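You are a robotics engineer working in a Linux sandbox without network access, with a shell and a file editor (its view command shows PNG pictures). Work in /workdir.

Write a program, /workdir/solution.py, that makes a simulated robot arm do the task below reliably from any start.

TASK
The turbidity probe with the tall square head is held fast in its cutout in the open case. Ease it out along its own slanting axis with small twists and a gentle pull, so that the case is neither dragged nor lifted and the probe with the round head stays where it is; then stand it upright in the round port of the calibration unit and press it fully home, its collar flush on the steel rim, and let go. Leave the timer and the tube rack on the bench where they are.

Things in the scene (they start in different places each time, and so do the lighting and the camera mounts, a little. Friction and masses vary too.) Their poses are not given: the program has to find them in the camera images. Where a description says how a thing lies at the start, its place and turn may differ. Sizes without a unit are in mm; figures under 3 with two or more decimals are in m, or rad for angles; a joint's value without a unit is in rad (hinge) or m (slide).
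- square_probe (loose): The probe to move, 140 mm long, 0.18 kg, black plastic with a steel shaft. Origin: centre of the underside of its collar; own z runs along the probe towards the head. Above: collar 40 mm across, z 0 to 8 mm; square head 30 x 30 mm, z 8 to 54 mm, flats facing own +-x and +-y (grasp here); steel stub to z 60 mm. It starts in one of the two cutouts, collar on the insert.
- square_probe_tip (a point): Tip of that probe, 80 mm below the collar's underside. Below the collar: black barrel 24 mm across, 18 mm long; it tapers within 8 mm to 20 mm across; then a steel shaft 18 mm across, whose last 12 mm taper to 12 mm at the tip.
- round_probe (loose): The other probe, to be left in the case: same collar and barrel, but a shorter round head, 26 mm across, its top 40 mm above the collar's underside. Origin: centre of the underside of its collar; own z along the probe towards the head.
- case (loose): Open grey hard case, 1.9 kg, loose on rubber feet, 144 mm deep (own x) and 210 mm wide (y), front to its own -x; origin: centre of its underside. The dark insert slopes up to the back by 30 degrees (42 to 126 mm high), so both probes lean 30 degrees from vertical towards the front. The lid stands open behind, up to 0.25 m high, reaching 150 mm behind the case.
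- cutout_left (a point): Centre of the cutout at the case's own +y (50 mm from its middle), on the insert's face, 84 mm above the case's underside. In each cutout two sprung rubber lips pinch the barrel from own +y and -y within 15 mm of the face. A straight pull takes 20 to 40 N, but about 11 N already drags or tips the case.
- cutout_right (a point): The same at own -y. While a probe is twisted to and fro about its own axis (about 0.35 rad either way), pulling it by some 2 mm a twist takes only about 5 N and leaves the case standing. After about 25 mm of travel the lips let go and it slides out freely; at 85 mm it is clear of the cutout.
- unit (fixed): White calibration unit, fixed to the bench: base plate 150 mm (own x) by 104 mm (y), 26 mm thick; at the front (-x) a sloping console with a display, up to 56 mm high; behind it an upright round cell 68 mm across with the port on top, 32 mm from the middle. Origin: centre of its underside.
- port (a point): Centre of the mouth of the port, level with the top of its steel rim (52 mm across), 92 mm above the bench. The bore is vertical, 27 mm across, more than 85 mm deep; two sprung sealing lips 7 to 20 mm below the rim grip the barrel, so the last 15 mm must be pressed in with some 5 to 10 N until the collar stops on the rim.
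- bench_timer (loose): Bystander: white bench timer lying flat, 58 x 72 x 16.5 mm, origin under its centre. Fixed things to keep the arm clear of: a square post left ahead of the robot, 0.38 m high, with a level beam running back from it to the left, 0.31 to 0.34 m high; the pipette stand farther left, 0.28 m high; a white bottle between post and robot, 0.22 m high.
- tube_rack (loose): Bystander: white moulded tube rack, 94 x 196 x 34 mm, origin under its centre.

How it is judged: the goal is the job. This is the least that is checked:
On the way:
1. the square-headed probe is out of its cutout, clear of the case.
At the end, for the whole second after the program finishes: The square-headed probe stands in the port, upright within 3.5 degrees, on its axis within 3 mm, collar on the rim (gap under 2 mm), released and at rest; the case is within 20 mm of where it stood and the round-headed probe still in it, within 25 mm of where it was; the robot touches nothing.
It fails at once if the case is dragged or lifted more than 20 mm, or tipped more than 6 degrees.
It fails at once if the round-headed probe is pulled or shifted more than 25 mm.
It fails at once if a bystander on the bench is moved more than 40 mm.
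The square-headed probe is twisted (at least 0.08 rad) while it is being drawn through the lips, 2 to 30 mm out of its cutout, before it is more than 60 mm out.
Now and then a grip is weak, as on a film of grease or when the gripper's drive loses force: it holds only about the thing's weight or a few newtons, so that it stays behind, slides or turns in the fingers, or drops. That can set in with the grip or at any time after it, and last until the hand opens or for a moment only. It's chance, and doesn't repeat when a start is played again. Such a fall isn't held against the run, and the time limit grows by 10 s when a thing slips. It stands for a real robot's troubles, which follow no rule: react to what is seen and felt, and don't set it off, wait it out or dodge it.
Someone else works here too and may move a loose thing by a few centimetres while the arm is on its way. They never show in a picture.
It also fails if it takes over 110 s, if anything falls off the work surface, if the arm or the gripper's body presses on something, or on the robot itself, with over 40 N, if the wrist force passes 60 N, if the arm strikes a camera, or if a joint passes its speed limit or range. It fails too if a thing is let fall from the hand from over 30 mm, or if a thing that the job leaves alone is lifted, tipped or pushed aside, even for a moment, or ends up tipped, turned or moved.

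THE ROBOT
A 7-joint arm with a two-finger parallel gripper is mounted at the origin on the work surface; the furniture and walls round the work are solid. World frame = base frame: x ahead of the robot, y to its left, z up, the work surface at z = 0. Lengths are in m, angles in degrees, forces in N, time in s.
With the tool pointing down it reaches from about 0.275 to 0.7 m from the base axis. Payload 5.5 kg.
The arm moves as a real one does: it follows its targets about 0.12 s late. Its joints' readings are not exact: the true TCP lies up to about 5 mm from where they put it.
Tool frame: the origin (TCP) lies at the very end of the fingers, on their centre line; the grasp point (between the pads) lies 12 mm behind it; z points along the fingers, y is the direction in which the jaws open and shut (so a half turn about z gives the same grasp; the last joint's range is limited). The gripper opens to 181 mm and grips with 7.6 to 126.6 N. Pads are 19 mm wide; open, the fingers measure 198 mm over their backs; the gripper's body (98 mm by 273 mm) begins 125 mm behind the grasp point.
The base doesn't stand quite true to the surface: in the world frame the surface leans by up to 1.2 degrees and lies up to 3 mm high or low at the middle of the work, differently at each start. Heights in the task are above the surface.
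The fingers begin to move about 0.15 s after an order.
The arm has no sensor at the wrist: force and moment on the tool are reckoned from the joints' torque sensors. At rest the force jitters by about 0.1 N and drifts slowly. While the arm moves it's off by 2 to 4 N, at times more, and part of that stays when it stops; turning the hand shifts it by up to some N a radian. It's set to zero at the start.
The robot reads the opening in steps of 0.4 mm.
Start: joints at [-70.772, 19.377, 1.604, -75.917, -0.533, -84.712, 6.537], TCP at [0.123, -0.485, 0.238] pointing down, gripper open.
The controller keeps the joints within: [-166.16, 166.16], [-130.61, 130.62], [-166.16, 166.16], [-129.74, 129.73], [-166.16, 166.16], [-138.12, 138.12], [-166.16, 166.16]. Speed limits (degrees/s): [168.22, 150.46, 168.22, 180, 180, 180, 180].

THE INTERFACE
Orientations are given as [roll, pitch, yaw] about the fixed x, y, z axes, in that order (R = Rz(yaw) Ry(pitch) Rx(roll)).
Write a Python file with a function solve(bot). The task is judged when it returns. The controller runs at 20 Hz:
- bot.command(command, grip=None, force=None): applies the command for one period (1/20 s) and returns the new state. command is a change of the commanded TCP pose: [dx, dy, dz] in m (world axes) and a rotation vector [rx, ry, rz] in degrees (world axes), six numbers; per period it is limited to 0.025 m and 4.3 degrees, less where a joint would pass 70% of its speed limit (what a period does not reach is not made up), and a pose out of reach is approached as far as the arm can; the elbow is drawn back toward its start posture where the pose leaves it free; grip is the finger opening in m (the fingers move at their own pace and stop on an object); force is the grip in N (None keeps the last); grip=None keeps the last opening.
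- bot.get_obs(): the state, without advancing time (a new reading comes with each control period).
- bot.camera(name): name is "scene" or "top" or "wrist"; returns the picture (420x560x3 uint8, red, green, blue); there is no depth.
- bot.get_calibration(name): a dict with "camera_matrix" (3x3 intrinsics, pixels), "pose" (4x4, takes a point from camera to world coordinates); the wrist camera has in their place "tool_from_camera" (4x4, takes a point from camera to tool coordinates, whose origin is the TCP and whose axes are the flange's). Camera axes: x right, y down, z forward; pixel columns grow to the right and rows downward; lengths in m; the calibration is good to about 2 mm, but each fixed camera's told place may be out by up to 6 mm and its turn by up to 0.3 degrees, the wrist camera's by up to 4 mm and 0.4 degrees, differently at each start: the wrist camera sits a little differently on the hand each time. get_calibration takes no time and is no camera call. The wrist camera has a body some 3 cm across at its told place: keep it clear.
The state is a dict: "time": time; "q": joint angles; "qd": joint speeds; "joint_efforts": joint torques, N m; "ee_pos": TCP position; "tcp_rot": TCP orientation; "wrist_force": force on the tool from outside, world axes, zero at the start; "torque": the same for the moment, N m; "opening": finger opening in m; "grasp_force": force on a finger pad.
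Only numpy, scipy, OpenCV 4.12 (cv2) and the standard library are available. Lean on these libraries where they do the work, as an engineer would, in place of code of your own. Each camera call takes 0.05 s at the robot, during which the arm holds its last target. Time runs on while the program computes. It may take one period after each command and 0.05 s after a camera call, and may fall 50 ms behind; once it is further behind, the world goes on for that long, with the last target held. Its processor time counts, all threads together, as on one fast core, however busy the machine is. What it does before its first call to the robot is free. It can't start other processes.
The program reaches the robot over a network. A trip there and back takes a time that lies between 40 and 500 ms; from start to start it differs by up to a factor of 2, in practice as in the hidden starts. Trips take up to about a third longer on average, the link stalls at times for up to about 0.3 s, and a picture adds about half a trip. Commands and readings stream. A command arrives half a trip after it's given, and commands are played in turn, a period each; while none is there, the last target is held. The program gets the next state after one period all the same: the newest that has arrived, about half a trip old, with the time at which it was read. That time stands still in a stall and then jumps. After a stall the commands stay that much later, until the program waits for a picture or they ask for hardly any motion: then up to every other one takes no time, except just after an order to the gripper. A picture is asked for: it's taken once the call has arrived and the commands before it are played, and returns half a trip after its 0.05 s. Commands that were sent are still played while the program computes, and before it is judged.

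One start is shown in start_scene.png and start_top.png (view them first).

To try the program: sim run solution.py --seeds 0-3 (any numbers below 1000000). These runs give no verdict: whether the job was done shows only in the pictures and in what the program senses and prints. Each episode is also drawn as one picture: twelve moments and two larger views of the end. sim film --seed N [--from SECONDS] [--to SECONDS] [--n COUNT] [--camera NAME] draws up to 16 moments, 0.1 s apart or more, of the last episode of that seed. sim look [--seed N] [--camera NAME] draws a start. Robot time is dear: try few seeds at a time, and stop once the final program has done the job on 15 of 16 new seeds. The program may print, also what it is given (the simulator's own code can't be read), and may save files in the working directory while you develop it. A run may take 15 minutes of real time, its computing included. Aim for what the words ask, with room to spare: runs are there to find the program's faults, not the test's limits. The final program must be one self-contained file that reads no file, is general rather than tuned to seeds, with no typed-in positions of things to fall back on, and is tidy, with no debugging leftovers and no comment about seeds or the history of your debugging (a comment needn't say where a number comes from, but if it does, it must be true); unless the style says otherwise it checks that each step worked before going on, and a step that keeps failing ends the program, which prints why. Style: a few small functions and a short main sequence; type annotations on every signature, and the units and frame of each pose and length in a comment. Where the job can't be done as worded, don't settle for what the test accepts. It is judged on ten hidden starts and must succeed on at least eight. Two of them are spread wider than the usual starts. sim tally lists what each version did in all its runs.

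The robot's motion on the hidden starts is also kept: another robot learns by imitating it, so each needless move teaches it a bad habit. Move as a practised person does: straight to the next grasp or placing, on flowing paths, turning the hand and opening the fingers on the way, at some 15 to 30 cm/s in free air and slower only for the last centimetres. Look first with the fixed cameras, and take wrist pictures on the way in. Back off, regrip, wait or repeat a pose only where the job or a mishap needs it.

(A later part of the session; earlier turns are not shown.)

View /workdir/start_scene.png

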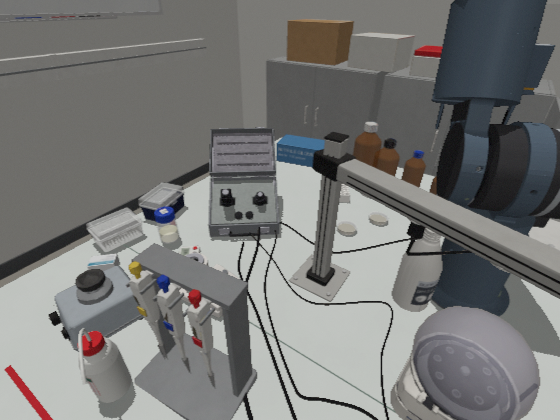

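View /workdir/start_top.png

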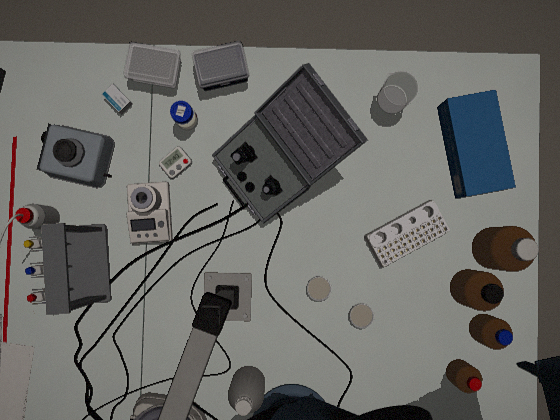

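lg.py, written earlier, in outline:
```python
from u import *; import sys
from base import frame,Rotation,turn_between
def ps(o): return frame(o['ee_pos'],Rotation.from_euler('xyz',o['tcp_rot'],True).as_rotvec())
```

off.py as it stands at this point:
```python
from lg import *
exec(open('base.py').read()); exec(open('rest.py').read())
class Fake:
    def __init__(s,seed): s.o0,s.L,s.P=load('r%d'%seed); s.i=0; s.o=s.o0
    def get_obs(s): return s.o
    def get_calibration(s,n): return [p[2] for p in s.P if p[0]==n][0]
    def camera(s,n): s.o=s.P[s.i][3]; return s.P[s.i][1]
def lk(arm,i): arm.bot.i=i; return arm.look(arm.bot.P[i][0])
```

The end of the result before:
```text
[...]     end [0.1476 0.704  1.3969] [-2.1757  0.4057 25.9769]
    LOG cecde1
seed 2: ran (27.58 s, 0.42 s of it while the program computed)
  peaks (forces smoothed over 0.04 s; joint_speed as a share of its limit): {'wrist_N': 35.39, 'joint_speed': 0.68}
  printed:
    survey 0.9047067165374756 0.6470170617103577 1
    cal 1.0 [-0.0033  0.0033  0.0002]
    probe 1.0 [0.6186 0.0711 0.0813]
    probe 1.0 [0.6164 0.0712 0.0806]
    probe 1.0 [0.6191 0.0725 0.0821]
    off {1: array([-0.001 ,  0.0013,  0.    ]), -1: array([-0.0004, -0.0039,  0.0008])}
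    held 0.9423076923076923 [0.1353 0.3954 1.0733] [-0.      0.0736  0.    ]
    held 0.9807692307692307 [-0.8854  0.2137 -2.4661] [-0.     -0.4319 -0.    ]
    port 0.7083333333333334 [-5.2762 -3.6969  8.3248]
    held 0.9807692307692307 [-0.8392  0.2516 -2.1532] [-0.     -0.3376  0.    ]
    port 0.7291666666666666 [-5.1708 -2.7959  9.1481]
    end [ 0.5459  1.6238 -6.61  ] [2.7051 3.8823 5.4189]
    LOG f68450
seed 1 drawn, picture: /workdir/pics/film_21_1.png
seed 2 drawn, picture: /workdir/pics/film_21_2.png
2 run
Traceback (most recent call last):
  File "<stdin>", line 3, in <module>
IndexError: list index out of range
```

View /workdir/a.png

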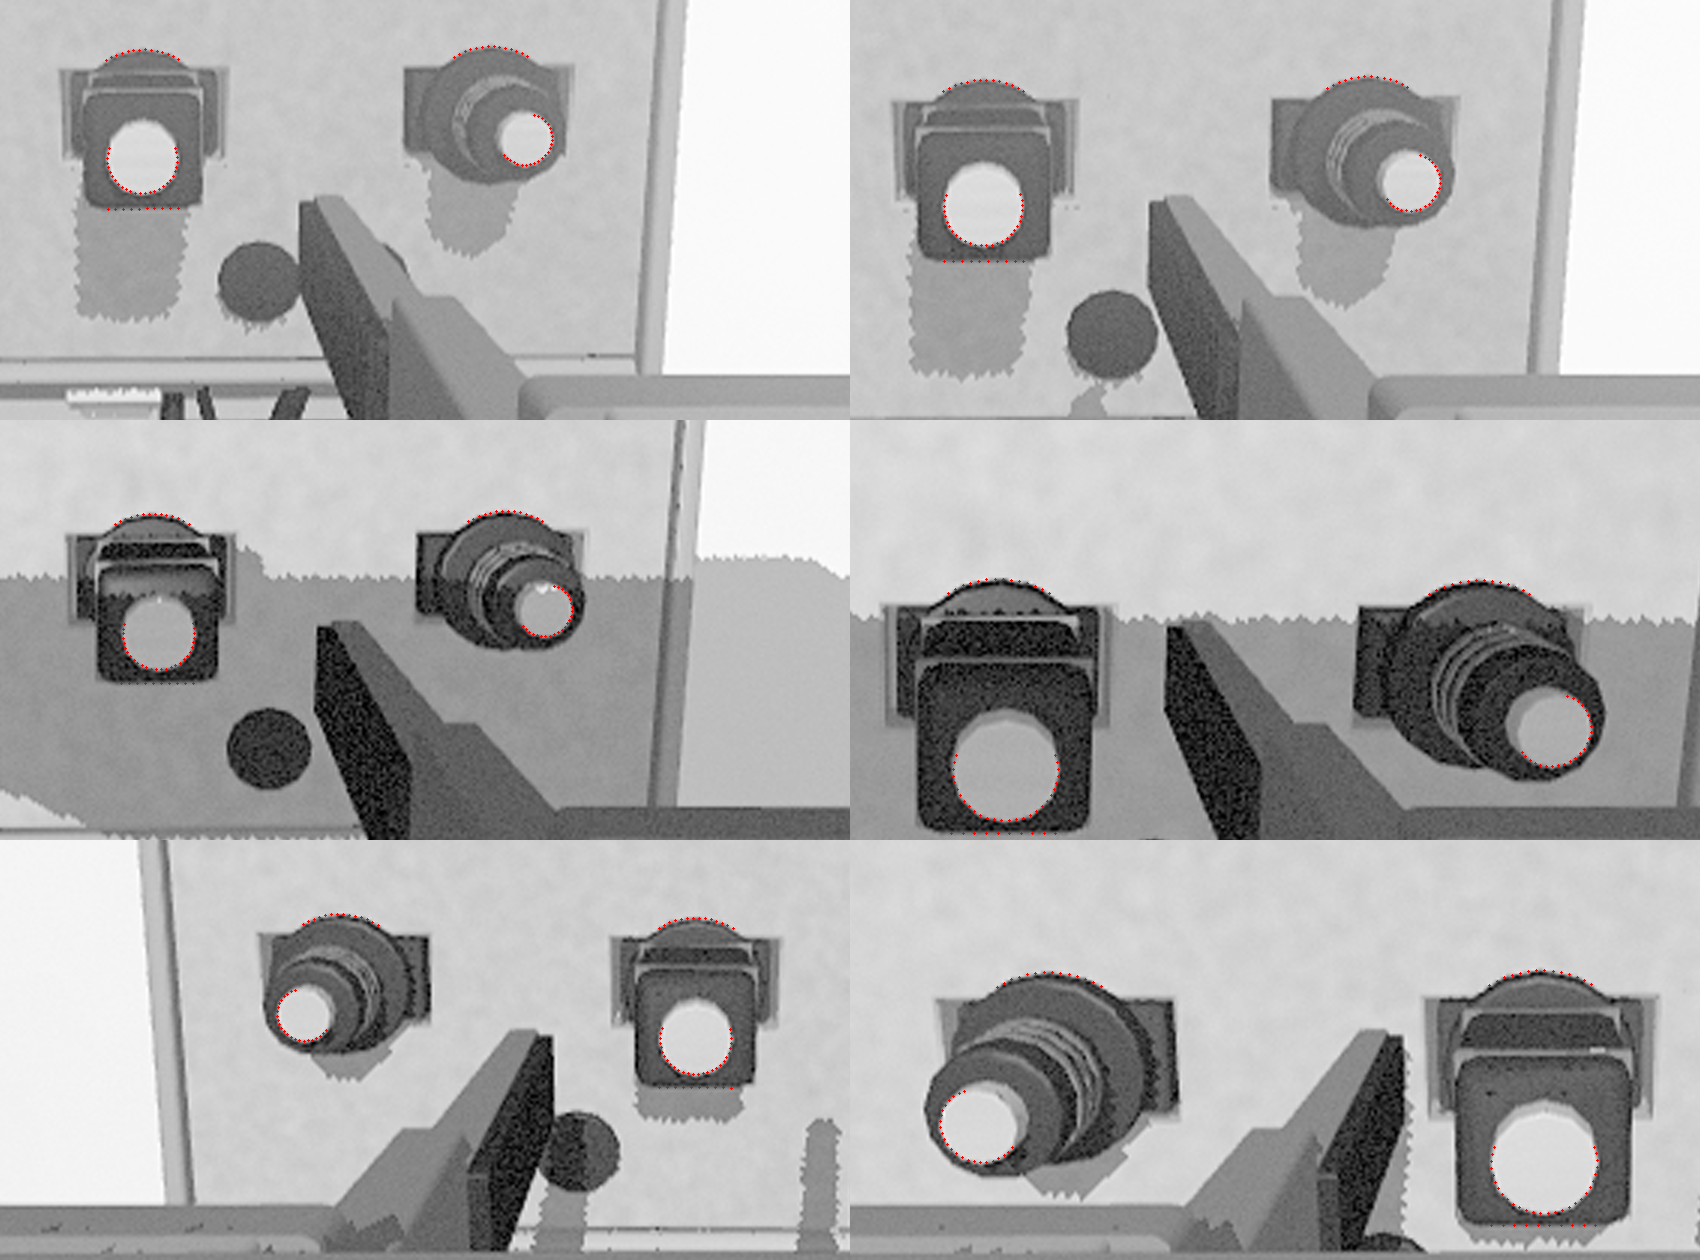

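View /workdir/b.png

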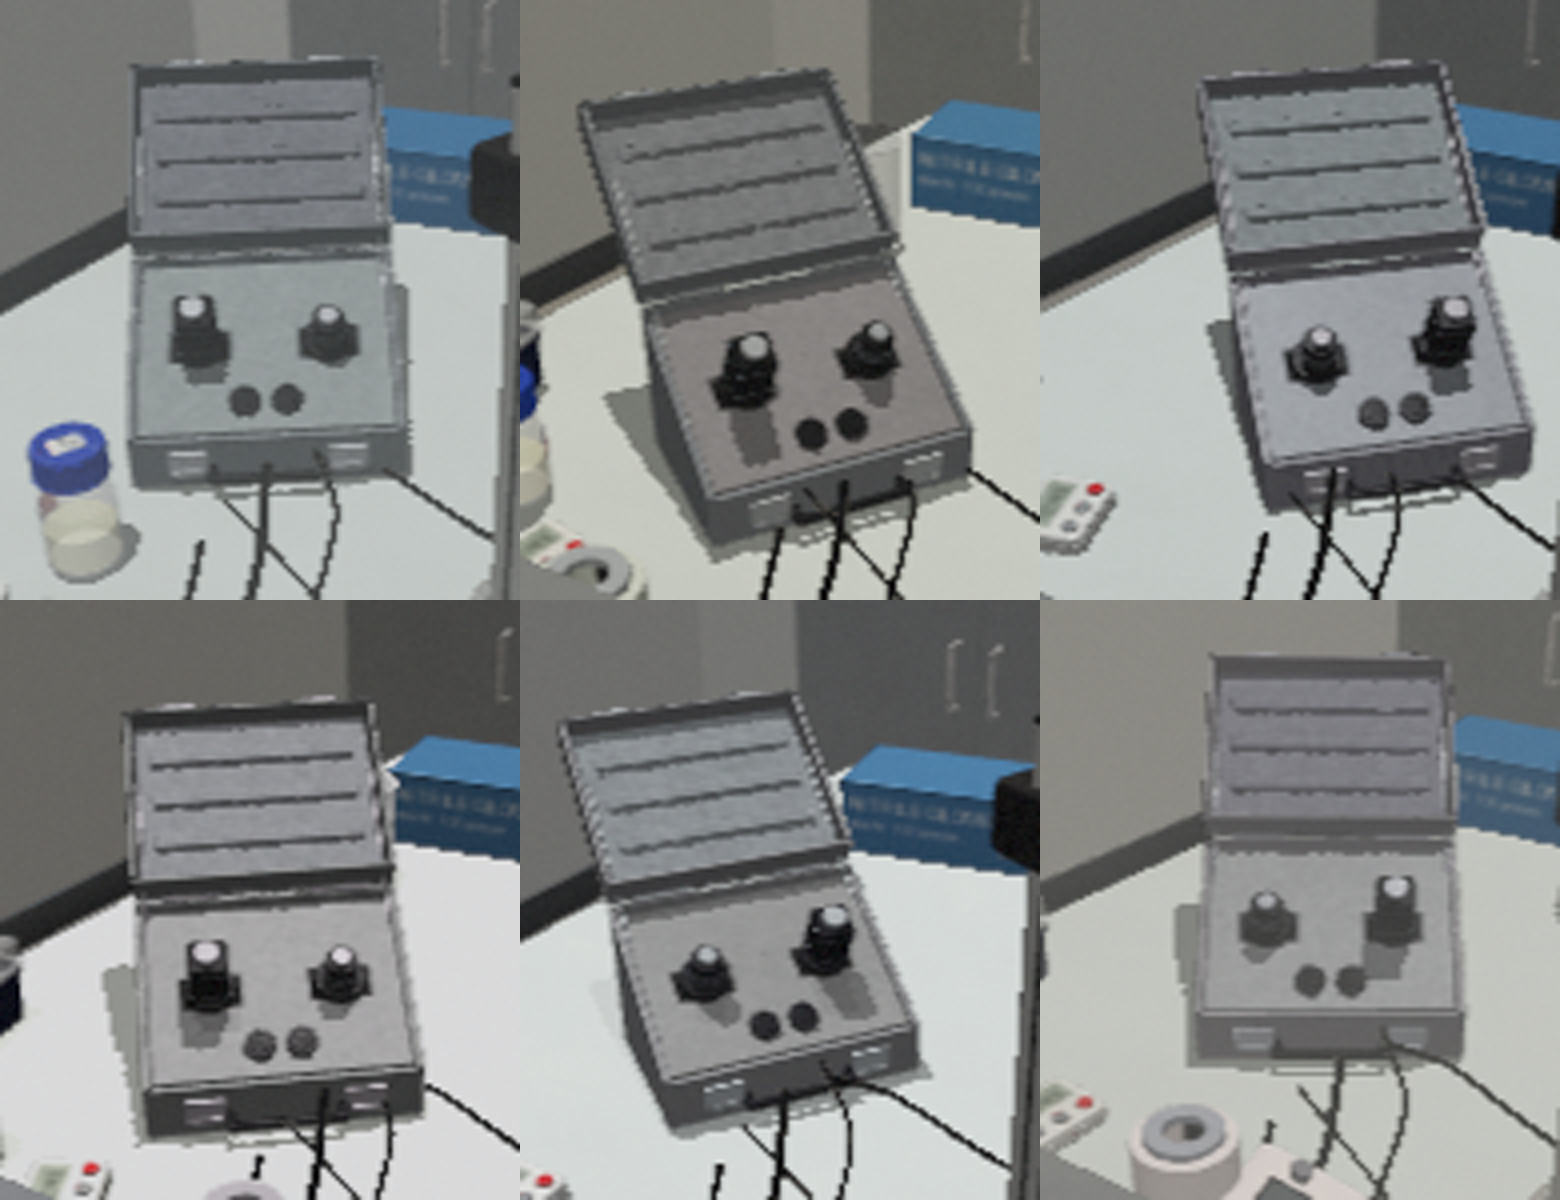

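```bash
cd /workdir; python3 - <<'E'
from lg import *
for s in (1,2):
    o,L,P=load('r%d'%s); plot(s,P[4][3]['time'],P[5][3]['time']+1.8,'p%d.png'%s);  plot(s,P[7][3]['time'],min(L[-1][2]['time'],P[7][3]['time']+5.5),'q%d.png'%s)
    for c,g,o in L[P[7][4]+45:P[7][4]+100:2]: print(o['time'],c[2].round(4),o['ee_pos'],o['wrist_force'].round(1))
cv2.imwrite('a.png',np.vstack([cv2.imread(f)[:880] for f in ('p1.png','p2.png')]))
cv2.imwrite('b.png',np.vstack([cv2.imread(f)[:660] for f in ('q1.png','q2.png')]))
E
```

View /workdir/a.png

View /workdir/b.png

```text
22.275 -0.0006 [0.5578 0.3595 0.1288] [ 0.2 -0.3 -1.3]
22.3833 -0.0006 [0.5578 0.359  0.1272] [-0.   0.3 -0.7]
22.4667 -0.0006 [0.5579 0.3587 0.1262] [-0.4  1.3 -0.3]
22.5667 -0.0006 [0.5575 0.359  0.1249] [0.1 0.2 0.8]
22.6667 -0.0006 [0.5569 0.36   0.1235] [-0.8  1.  -0.3]
22.7833 -0.0006 [0.5568 0.3605 0.1222] [ 0.1  0.7 -0.4]
22.875 -0.0006 [0.557  0.3607 0.1213] [ 0.2  1.1 -0.2]
22.9833 -0.0006 [0.5572 0.3609 0.1203] [-0.1  1.  -0.2]
23.075 -0.0006 [0.5572 0.361  0.1192] [-0.8  1.5  1.4]
23.1833 -0.0006 [0.5574 0.3609 0.1177] [-1.   1.2  5.1]
23.275 -0.0006 [0.5575 0.361  0.1166] [-1.   0.9  9.4]
23.375 -0.0006 [0.5575 0.361  0.1152] [0.2 0.3 4.1]
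23.475 -0.0006 [0.5575 0.361  0.114 ] [0.4 1.  4.5]
23.575 -0.0006 [0.5575 0.361  0.1128] [0.3 1.3 4.1]
23.6833 -0.0006 [0.5575 0.361  0.1115] [0.7 0.9 4.1]
23.7583 -0.0006 [0.5574 0.361  0.1106] [0.6 0.6 4.2]
23.875 -0.0006 [0.5574 0.361  0.1091] [0.5 0.1 4. ]
23.9833 -0.0006 [0.5574 0.361  0.1078] [0.4 0.8 3.6]
24.0667 -0.0006 [0.5575 0.361  0.1068] [-0.1 -0.   3.1]
24.15 0.0 [0.5576 0.3609 0.1063] [-4.7 -0.6 29.2]
22.2083 -0.0006 [0.5968 0.3712 0.1424] [ 1.4  1.2 -0.1]
22.3 -0.0006 [0.5968 0.3713 0.1412] [ 1.5  1.  -0.1]
22.4 -0.0006 [0.5969 0.3712 0.1401] [ 1.6  0.2 -0.3]
22.5083 -0.0006 [0.597  0.3712 0.1388] [ 0.8 -0.2 -0.7]
22.6 -0.0006 [0.5971 0.3712 0.1377] [ 0.6 -1.  -1.3]
22.7 -0.0006 [0.5971 0.3711 0.1365] [ 0.9 -0.4 -0.6]
22.8083 -0.0006 [0.5971 0.3711 0.1352] [ 0.7  0.  -0.3]
22.8917 -0.0006 [0.5972 0.3711 0.1342] [ 0.9  0.2 -0.3]
23.0 -0.0006 [0.5972 0.371  0.1329] [0.8 0.8 0.4]
23.0917 -0.0006 [0.5972 0.371  0.1318] [0.6 1.1 0.8]
23.1917 -0.0006 [0.5971 0.371  0.1306] [-0.1  1.4  1. ]
23.3 -0.0006 [0.5969 0.3712 0.1293] [-1.1  3.2  4. ]
23.4083 -0.0006 [0.597  0.3713 0.1283] [-1.5  3.3  5.1]
23.5 -0.0006 [0.5971 0.3715 0.1271] [-0.8  3.8  3.5]
23.5833 -0.0006 [0.597  0.3716 0.1261] [-0.6  4.2  3.6]
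23.7 -0.0006 [0.597  0.3716 0.1247] [-0.3  4.4  3.7]
23.8083 -0.0006 [0.597  0.3717 0.1234] [-0.5  3.8  3.9]
23.9 -0.0006 [0.597  0.3717 0.1224] [0.3 4.2 5.1]
24.0083 -0.0006 [0.597  0.3718 0.1211] [0.9 5.  5.6]
24.1 -0.0006 [0.597  0.3718 0.1199] [1.5 4.6 3.4]
24.1917 -0.0006 [0.597  0.3718 0.1188] [2.4 4.8 3.2]
24.3 -0.0006 [0.597  0.3719 0.1175] [2.3 4.5 3. ]
24.4 -0.0006 [0.5971 0.3719 0.1163] [2.4 3.9 2.4]
24.5083 -0.0006 [0.5971 0.372  0.115 ] [2.4 4.2 2.4]
24.6083 -0.0006 [0.5972 0.372  0.1138] [2.7 3.9 2.7]
24.7 -0.0006 [0.5972 0.3721 0.1127] [2.5 3.5 2.8]
24.8 0.0 [0.5972 0.3721 0.1115] [1.7 3.4 2.9]
24.9 0.0 [0.5973 0.3719 0.1111] [-3.9  1.3 26.1]
```

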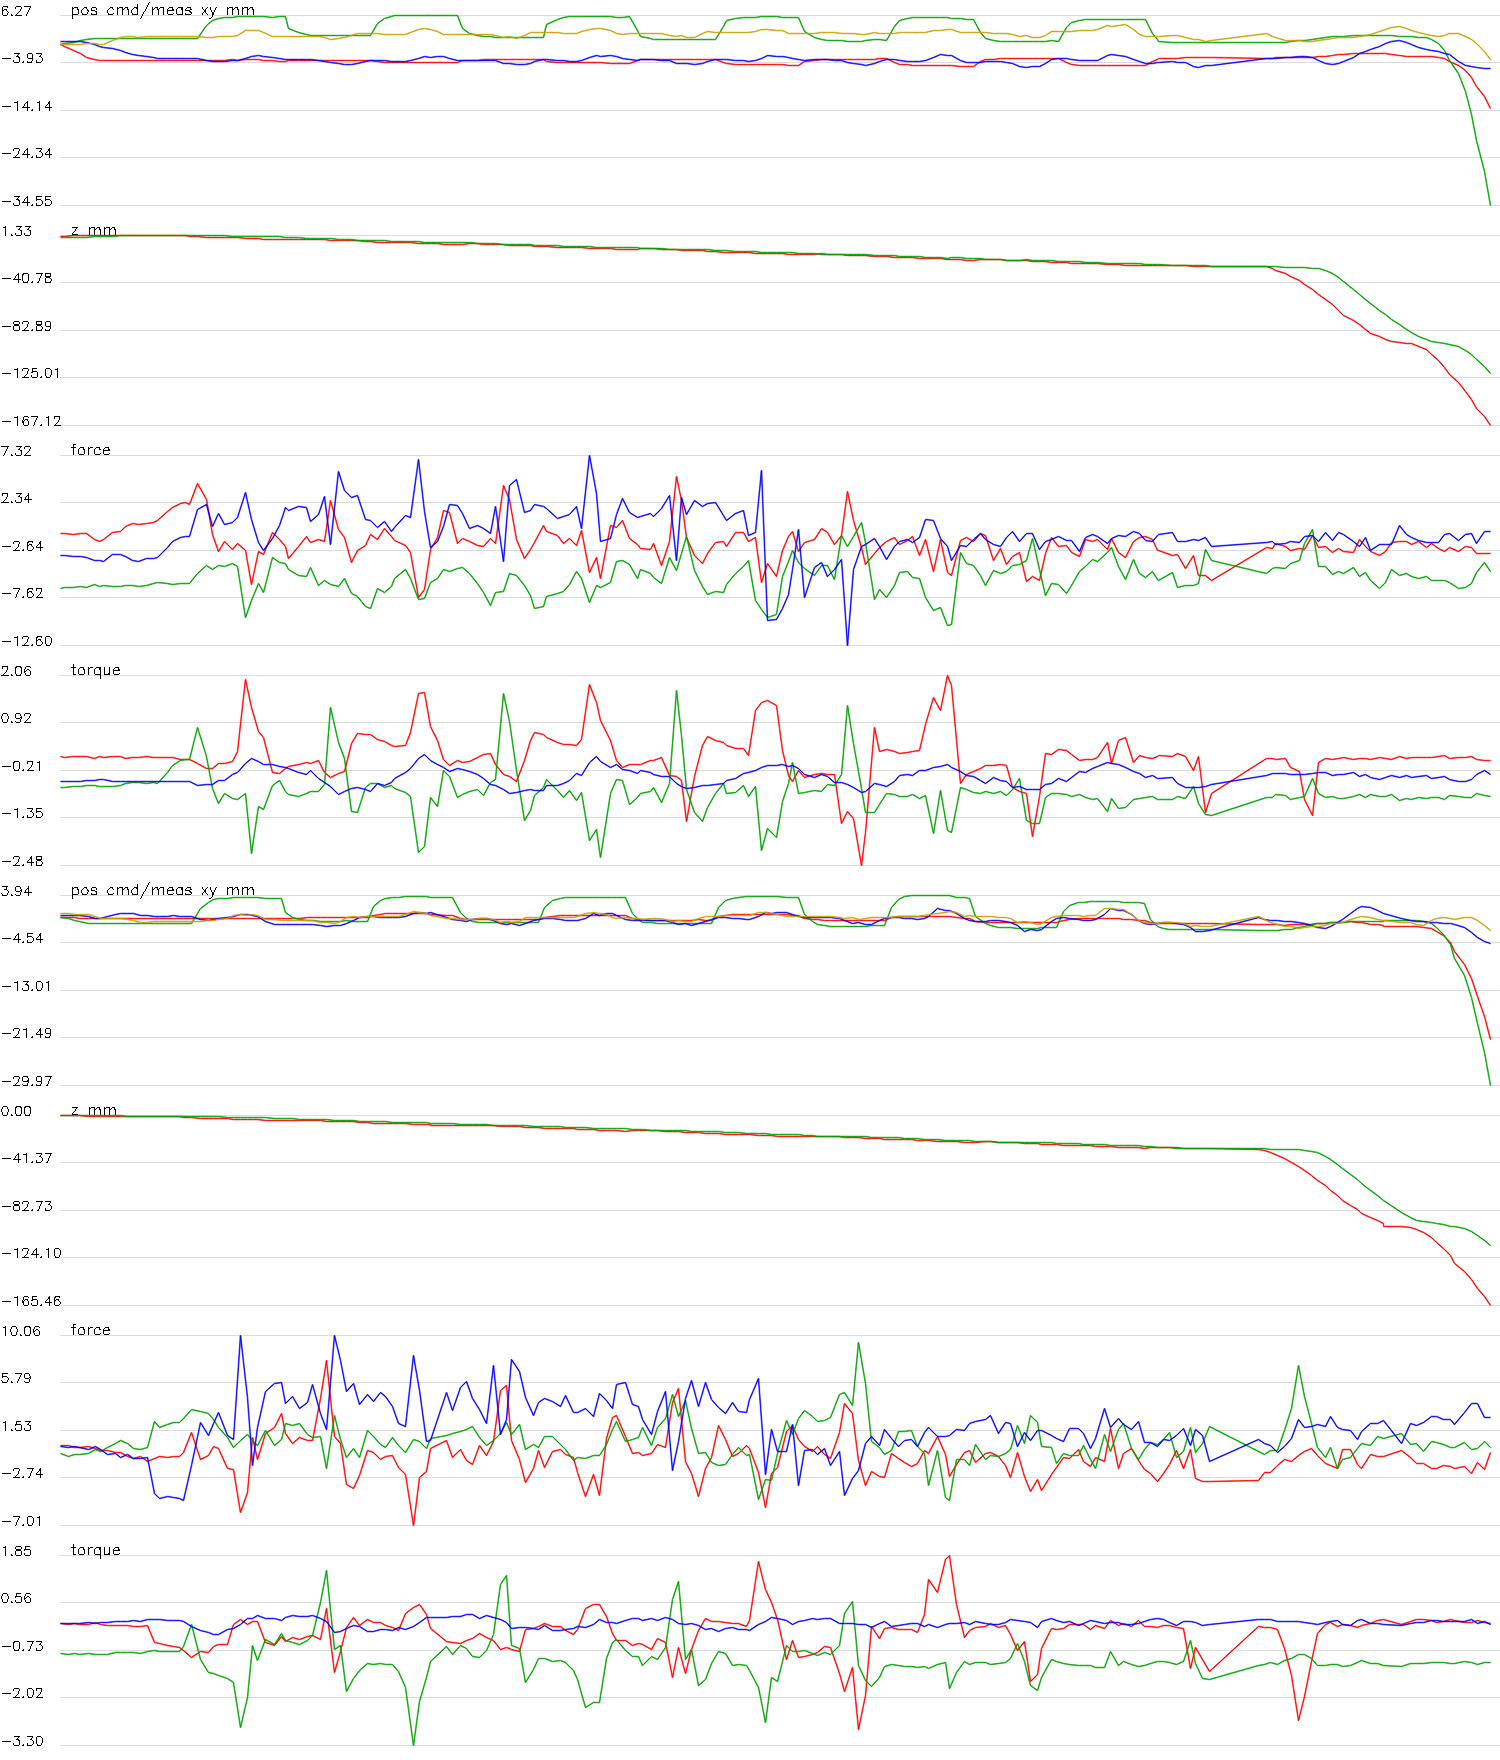

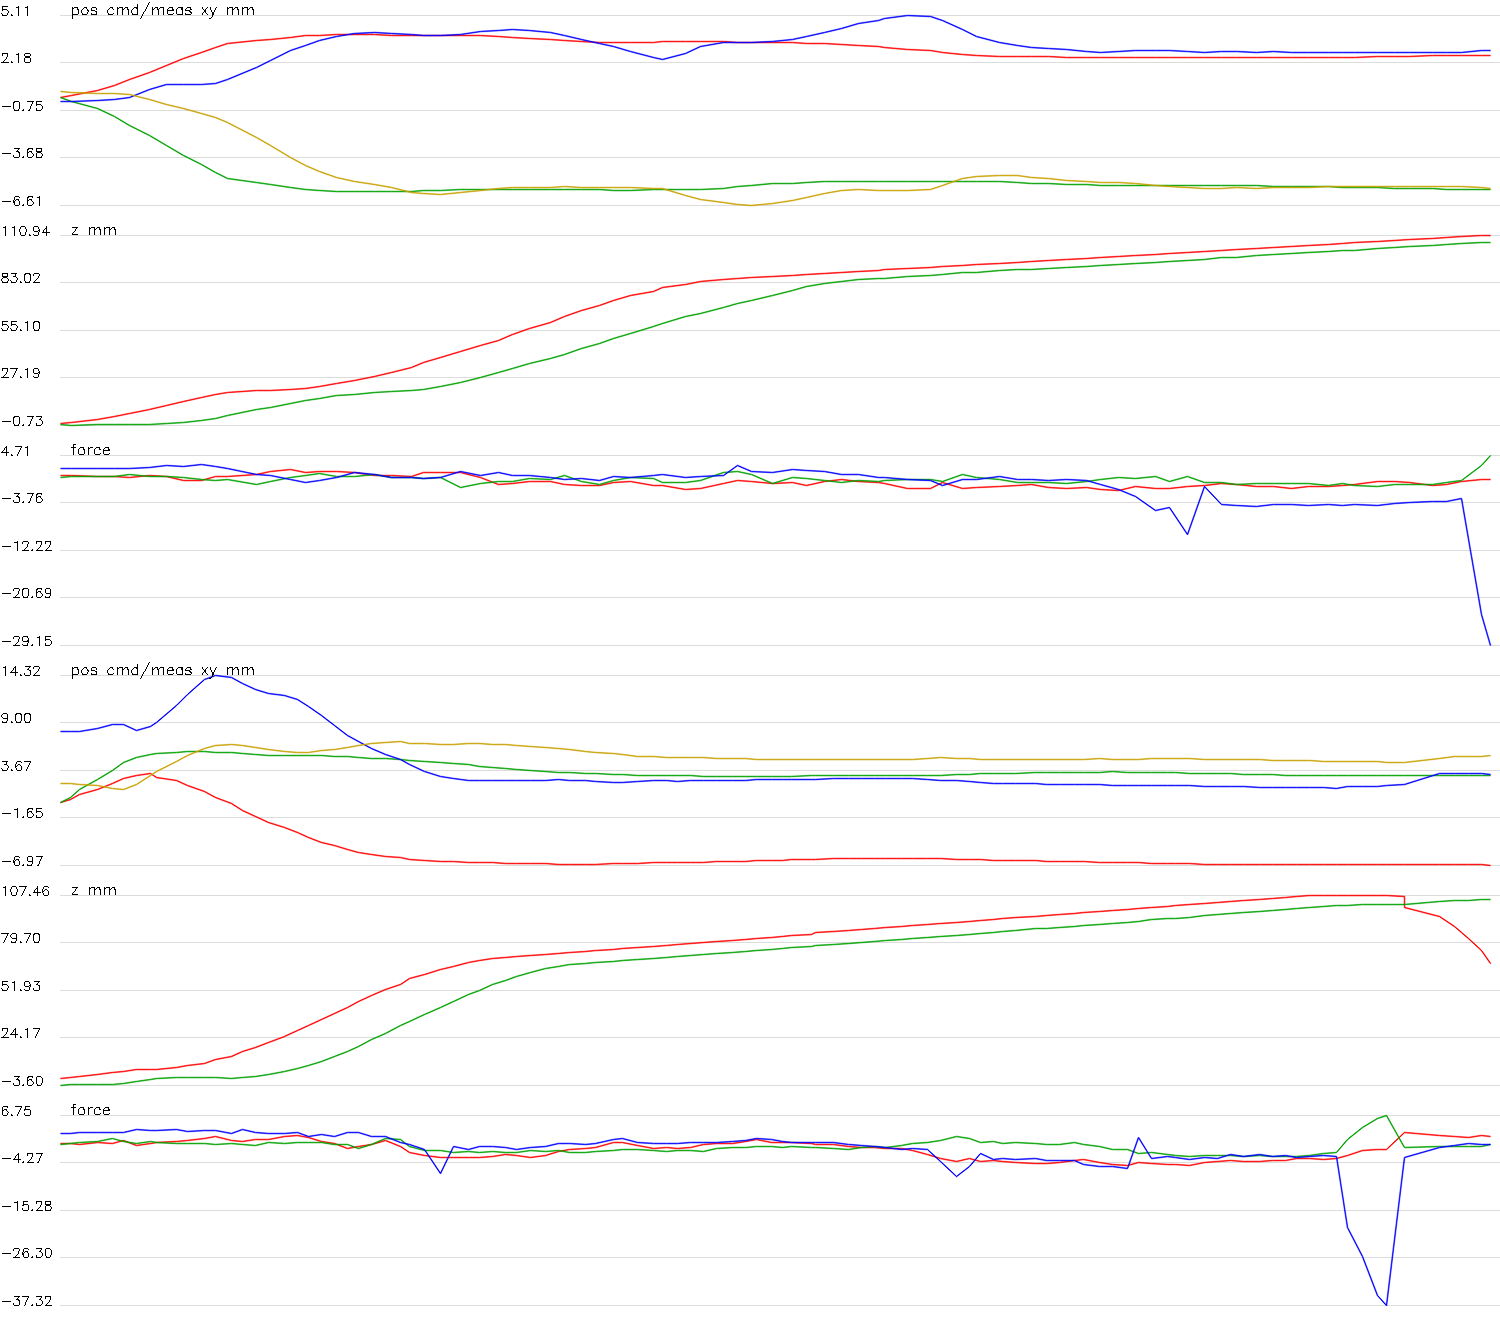

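```bash
cd /workdir; python3 - <<'E'
from off import *
ims=[]
for s in (1,2):
    arm=Arm(Fake(s)); case,side,port=survey(lk(arm,0)); arm.bot.i=1; calibrate_wrist(arm)
    p=locate_probe(lk(arm,2),case,side); L=arm.bot.L;P=arm.bot.P
    ps_=[]
    for i in (3,4):
        v=lk(arm,i); p=refine_probe(v,p,side); ps_.append((np.linalg.inv(arm.pose)@p)[:3,3]*1e3); H=arm.pose
    print('hand at pic 3 relative to pic 4 (tool)',ps_[1]-ps_[0])
    for o in [l[2] for l in L[P[3][4]-6:P[3][4]]]+[P[3][3],P[4][3]]: print(o['time'],((o['ee_pos']-H[:3,3])@H[:3,:3]*1e3).round(1),o['q'].round(2))
    for i in (6,7):
        v=lk(arm,i); q=find_port(v,port)
    im=cv2.resize(P[7][1],None,fx=6,fy=6,interpolation=cv2.INTER_CUBIC)
    for d in (.052,.027,.068):
      for u in v.project(q+ring(d,0)): cv2.circle(im,tuple(np.round(u*6+2.5).astype(int)),2,(255,0,0),-1)
    ims.append(im[780:1500,1300:2100])
cv2.imwrite('a.png',np.hstack(ims)[...,::-1])
E
```

View /workdir/a.png

```text
survey 0.8745641112327576 0.7394704818725586 1
cal 1.0 [-0.0022 -0.0005 -0.001 ]
probe 0.6111111111111112 [0.6252 0.1449 0.084 ]
probe 1.0 [0.622  0.1451 0.0807]
probe 0.9888888888888889 [0.622  0.1451 0.0807]
hand at pic 3 relative to pic 4 (tool) [ 1.489  -0.4754 -0.5809]
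6.1583 [ -2.6   1.5 -22.8] [  27.97   23.42   12.41 -107.63  -46.6   -48.    100.44]
6.2167 [ -2.1   1.3 -16.8] [  28.14   24.12   11.7  -107.54  -46.93  -47.22  100.57]
6.2583 [ -1.8   1.3 -12.9] [  28.28   24.58   11.21 -107.46  -47.13  -46.72  100.65]
6.3 [-1.5  1.2 -9.4] [  28.42   25.     10.74 -107.38  -47.29  -46.25  100.7 ]
6.3333 [-1.3  1.2 -6.9] [  28.54   25.31   10.38 -107.31  -47.39  -45.92  100.73]
6.3833 [-1.   1.1 -3.7] [  28.74   25.72    9.87 -107.2   -47.48  -45.48  100.74]
6.7417 [ 1.4 -0.5 -0.6] [  30.53   26.58    7.26 -106.47  -46.94  -44.34  100.15]
7.1333 [0. 0. 0.] [  30.61   26.65    7.16 -106.45  -46.71  -44.31  100.02]
port 1.0 [ 5.5795 -3.0534 -1.4722]
port 1.0 [ 5.787  -3.3632 -2.9647]
survey 0.9047067165374756 0.6470170617103577 1
cal 1.0 [-0.0033  0.0033  0.0002]
probe 1.0 [0.6186 0.0711 0.0813]
probe 1.0 [0.6164 0.0712 0.0806]
probe 1.0 [0.6191 0.0725 0.0821]
hand at pic 3 relative to pic 4 (tool) [ 1.4508 -0.9305 -0.212 ]
5.8917 [ -0.1  -2.1 -22. ] [ 26.33  29.32   9.87 -96.98 -40.56 -59.22 110.13]
5.9333 [ -0.2  -1.9 -17.7] [ 26.39  29.63   9.43 -97.19 -40.67 -58.52 110.13]
5.9917 [ -0.1  -1.4 -12.1] [ 26.48  30.05   8.85 -97.48 -40.84 -57.64 110.18]
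6.05 [-0.2 -0.8 -7.4] [ 26.6   30.42   8.31 -97.71 -40.96 -56.88 110.21]
6.0833 [-0.2 -0.5 -5.1] [ 26.68  30.61   8.02 -97.81 -40.99 -56.51 110.21]
6.1167 [-0.3 -0.3 -3.2] [ 26.77  30.77   7.75 -97.88 -41.   -56.2  110.21]
6.4583 [0.2 2.  0.7] [ 28.04  31.32   5.78 -97.92 -40.57 -55.19 109.74]
6.7917 [0. 0. 0.] [ 28.08  31.36   5.72 -97.67 -40.4  -55.16 109.65]
port 0.7083333333333334 [-5.2762 -3.6969  8.3248]
port 0.7291666666666666 [-5.1708 -2.7959  9.1481]
```

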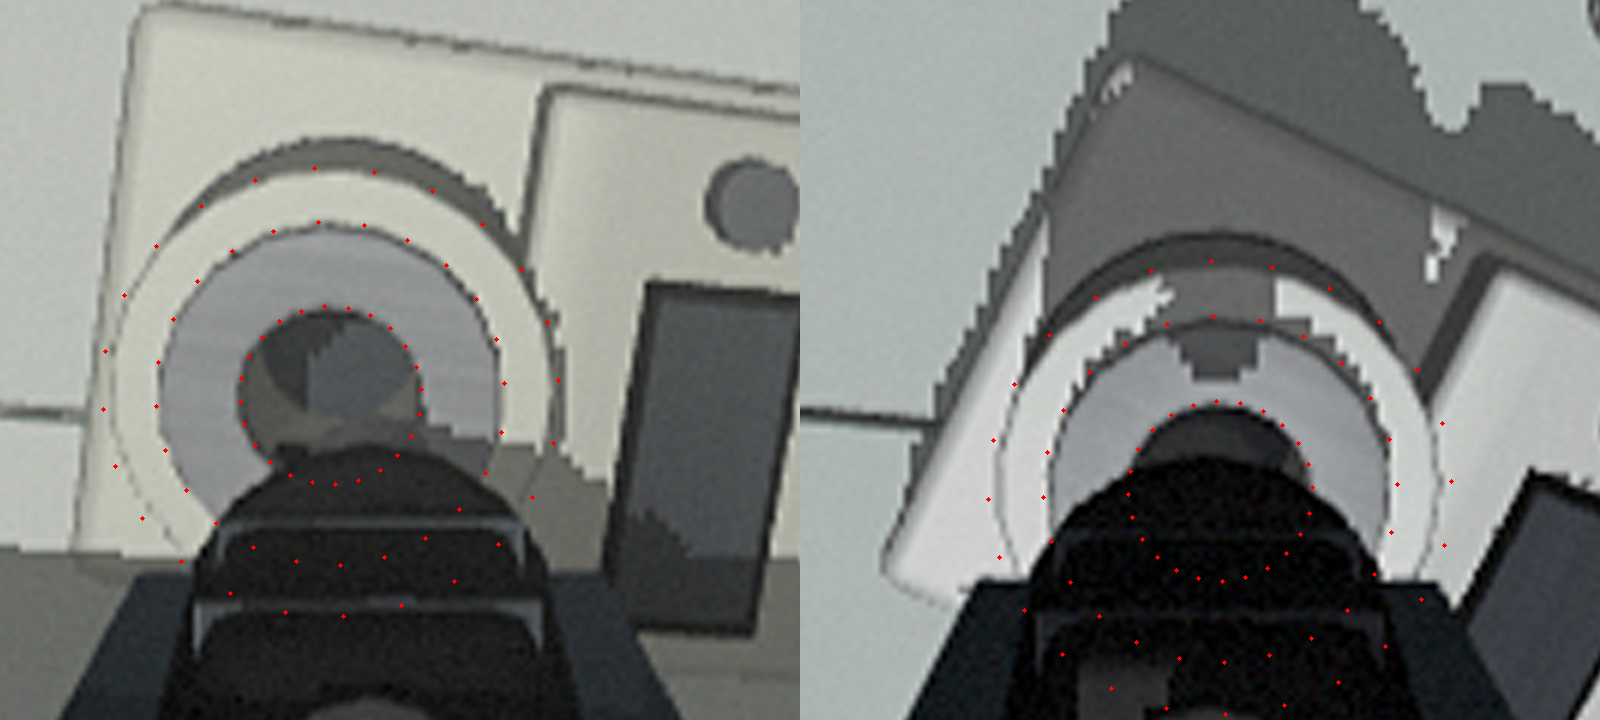

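```bash
cd /workdir; cat > post.py <<'E'
from off import *
def box(dx,dy,z0,z1,x=0,y=0): return np.r_[oblong(dx,dy,z0,x,y),oblong(dx,dy,z1,x,y)]
def draw(v,im,B,f,o,col=(255,0,0)):
    u=np.round((v.project(B)+.5)*f-.5-np.array(o)*f).astype(int)
    for a in range(8):
        for b in (1,2,4):
            if not a&b: cv2.line(im,tuple(u[a]),tuple(u[a|b]),col,1)
E
python3 - <<'E'
from post import *
Pz=frame((.318,.168,0)); Bz=Pz@frame(turn=(0,0,np.radians(-19)))
parts=[apply(Pz,box(.115,.115,0,.008)),apply(Pz,box(.04,.04,0,.31)),apply(Bz,box(.075,.055,.30,.35,-.008)),apply(Bz,box(.04,.04,.35,.385,-.008)),apply(Bz,box(.4,.05,.31,.34,-.24))]
ims=[]
for i in (0,4):
    D=load(i)
    for c,o in (('top',(150,260)),('scene',(280,110))):
        v=View(None,D[c+'_cal']['camera_matrix'],D[c+'_cal']['pose']); im=cv2.resize(D[c][o[1]:o[1]+160,o[0]:o[0]+150],None,fx=5,fy=5,interpolation=cv2.INTER_CUBIC)
        for B in parts: draw(v,im,B,5,o)
        ims.append(im)
T,k,U,L,P=load('e0')
for j,o in ((8,(150,90)),(5,(230,40))):
    n,im,c,s=P[j]; v=View(None,c['camera_matrix'],c['pose']); im=cv2.resize(im[o[1]:o[1]+160,o[0]:o[0]+150+50],None,fx=5,fy=5,interpolation=cv2.INTER_CUBIC)[:,:1000]
    draw(v,im,apply(ps(s),box(.098,.273,-.137,-.22)),5,o); draw(v,im,apply(ps(s),box(.08,.08,-.22,-.38)),5,o); ims.append(im)
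cv2.imwrite('a.png',np.vstack([np.hstack([ims[0],ims[1],ims[4]]),np.hstack([ims[2],ims[3],ims[5]])])[...,::-1])
E
```

View /workdir/a.png

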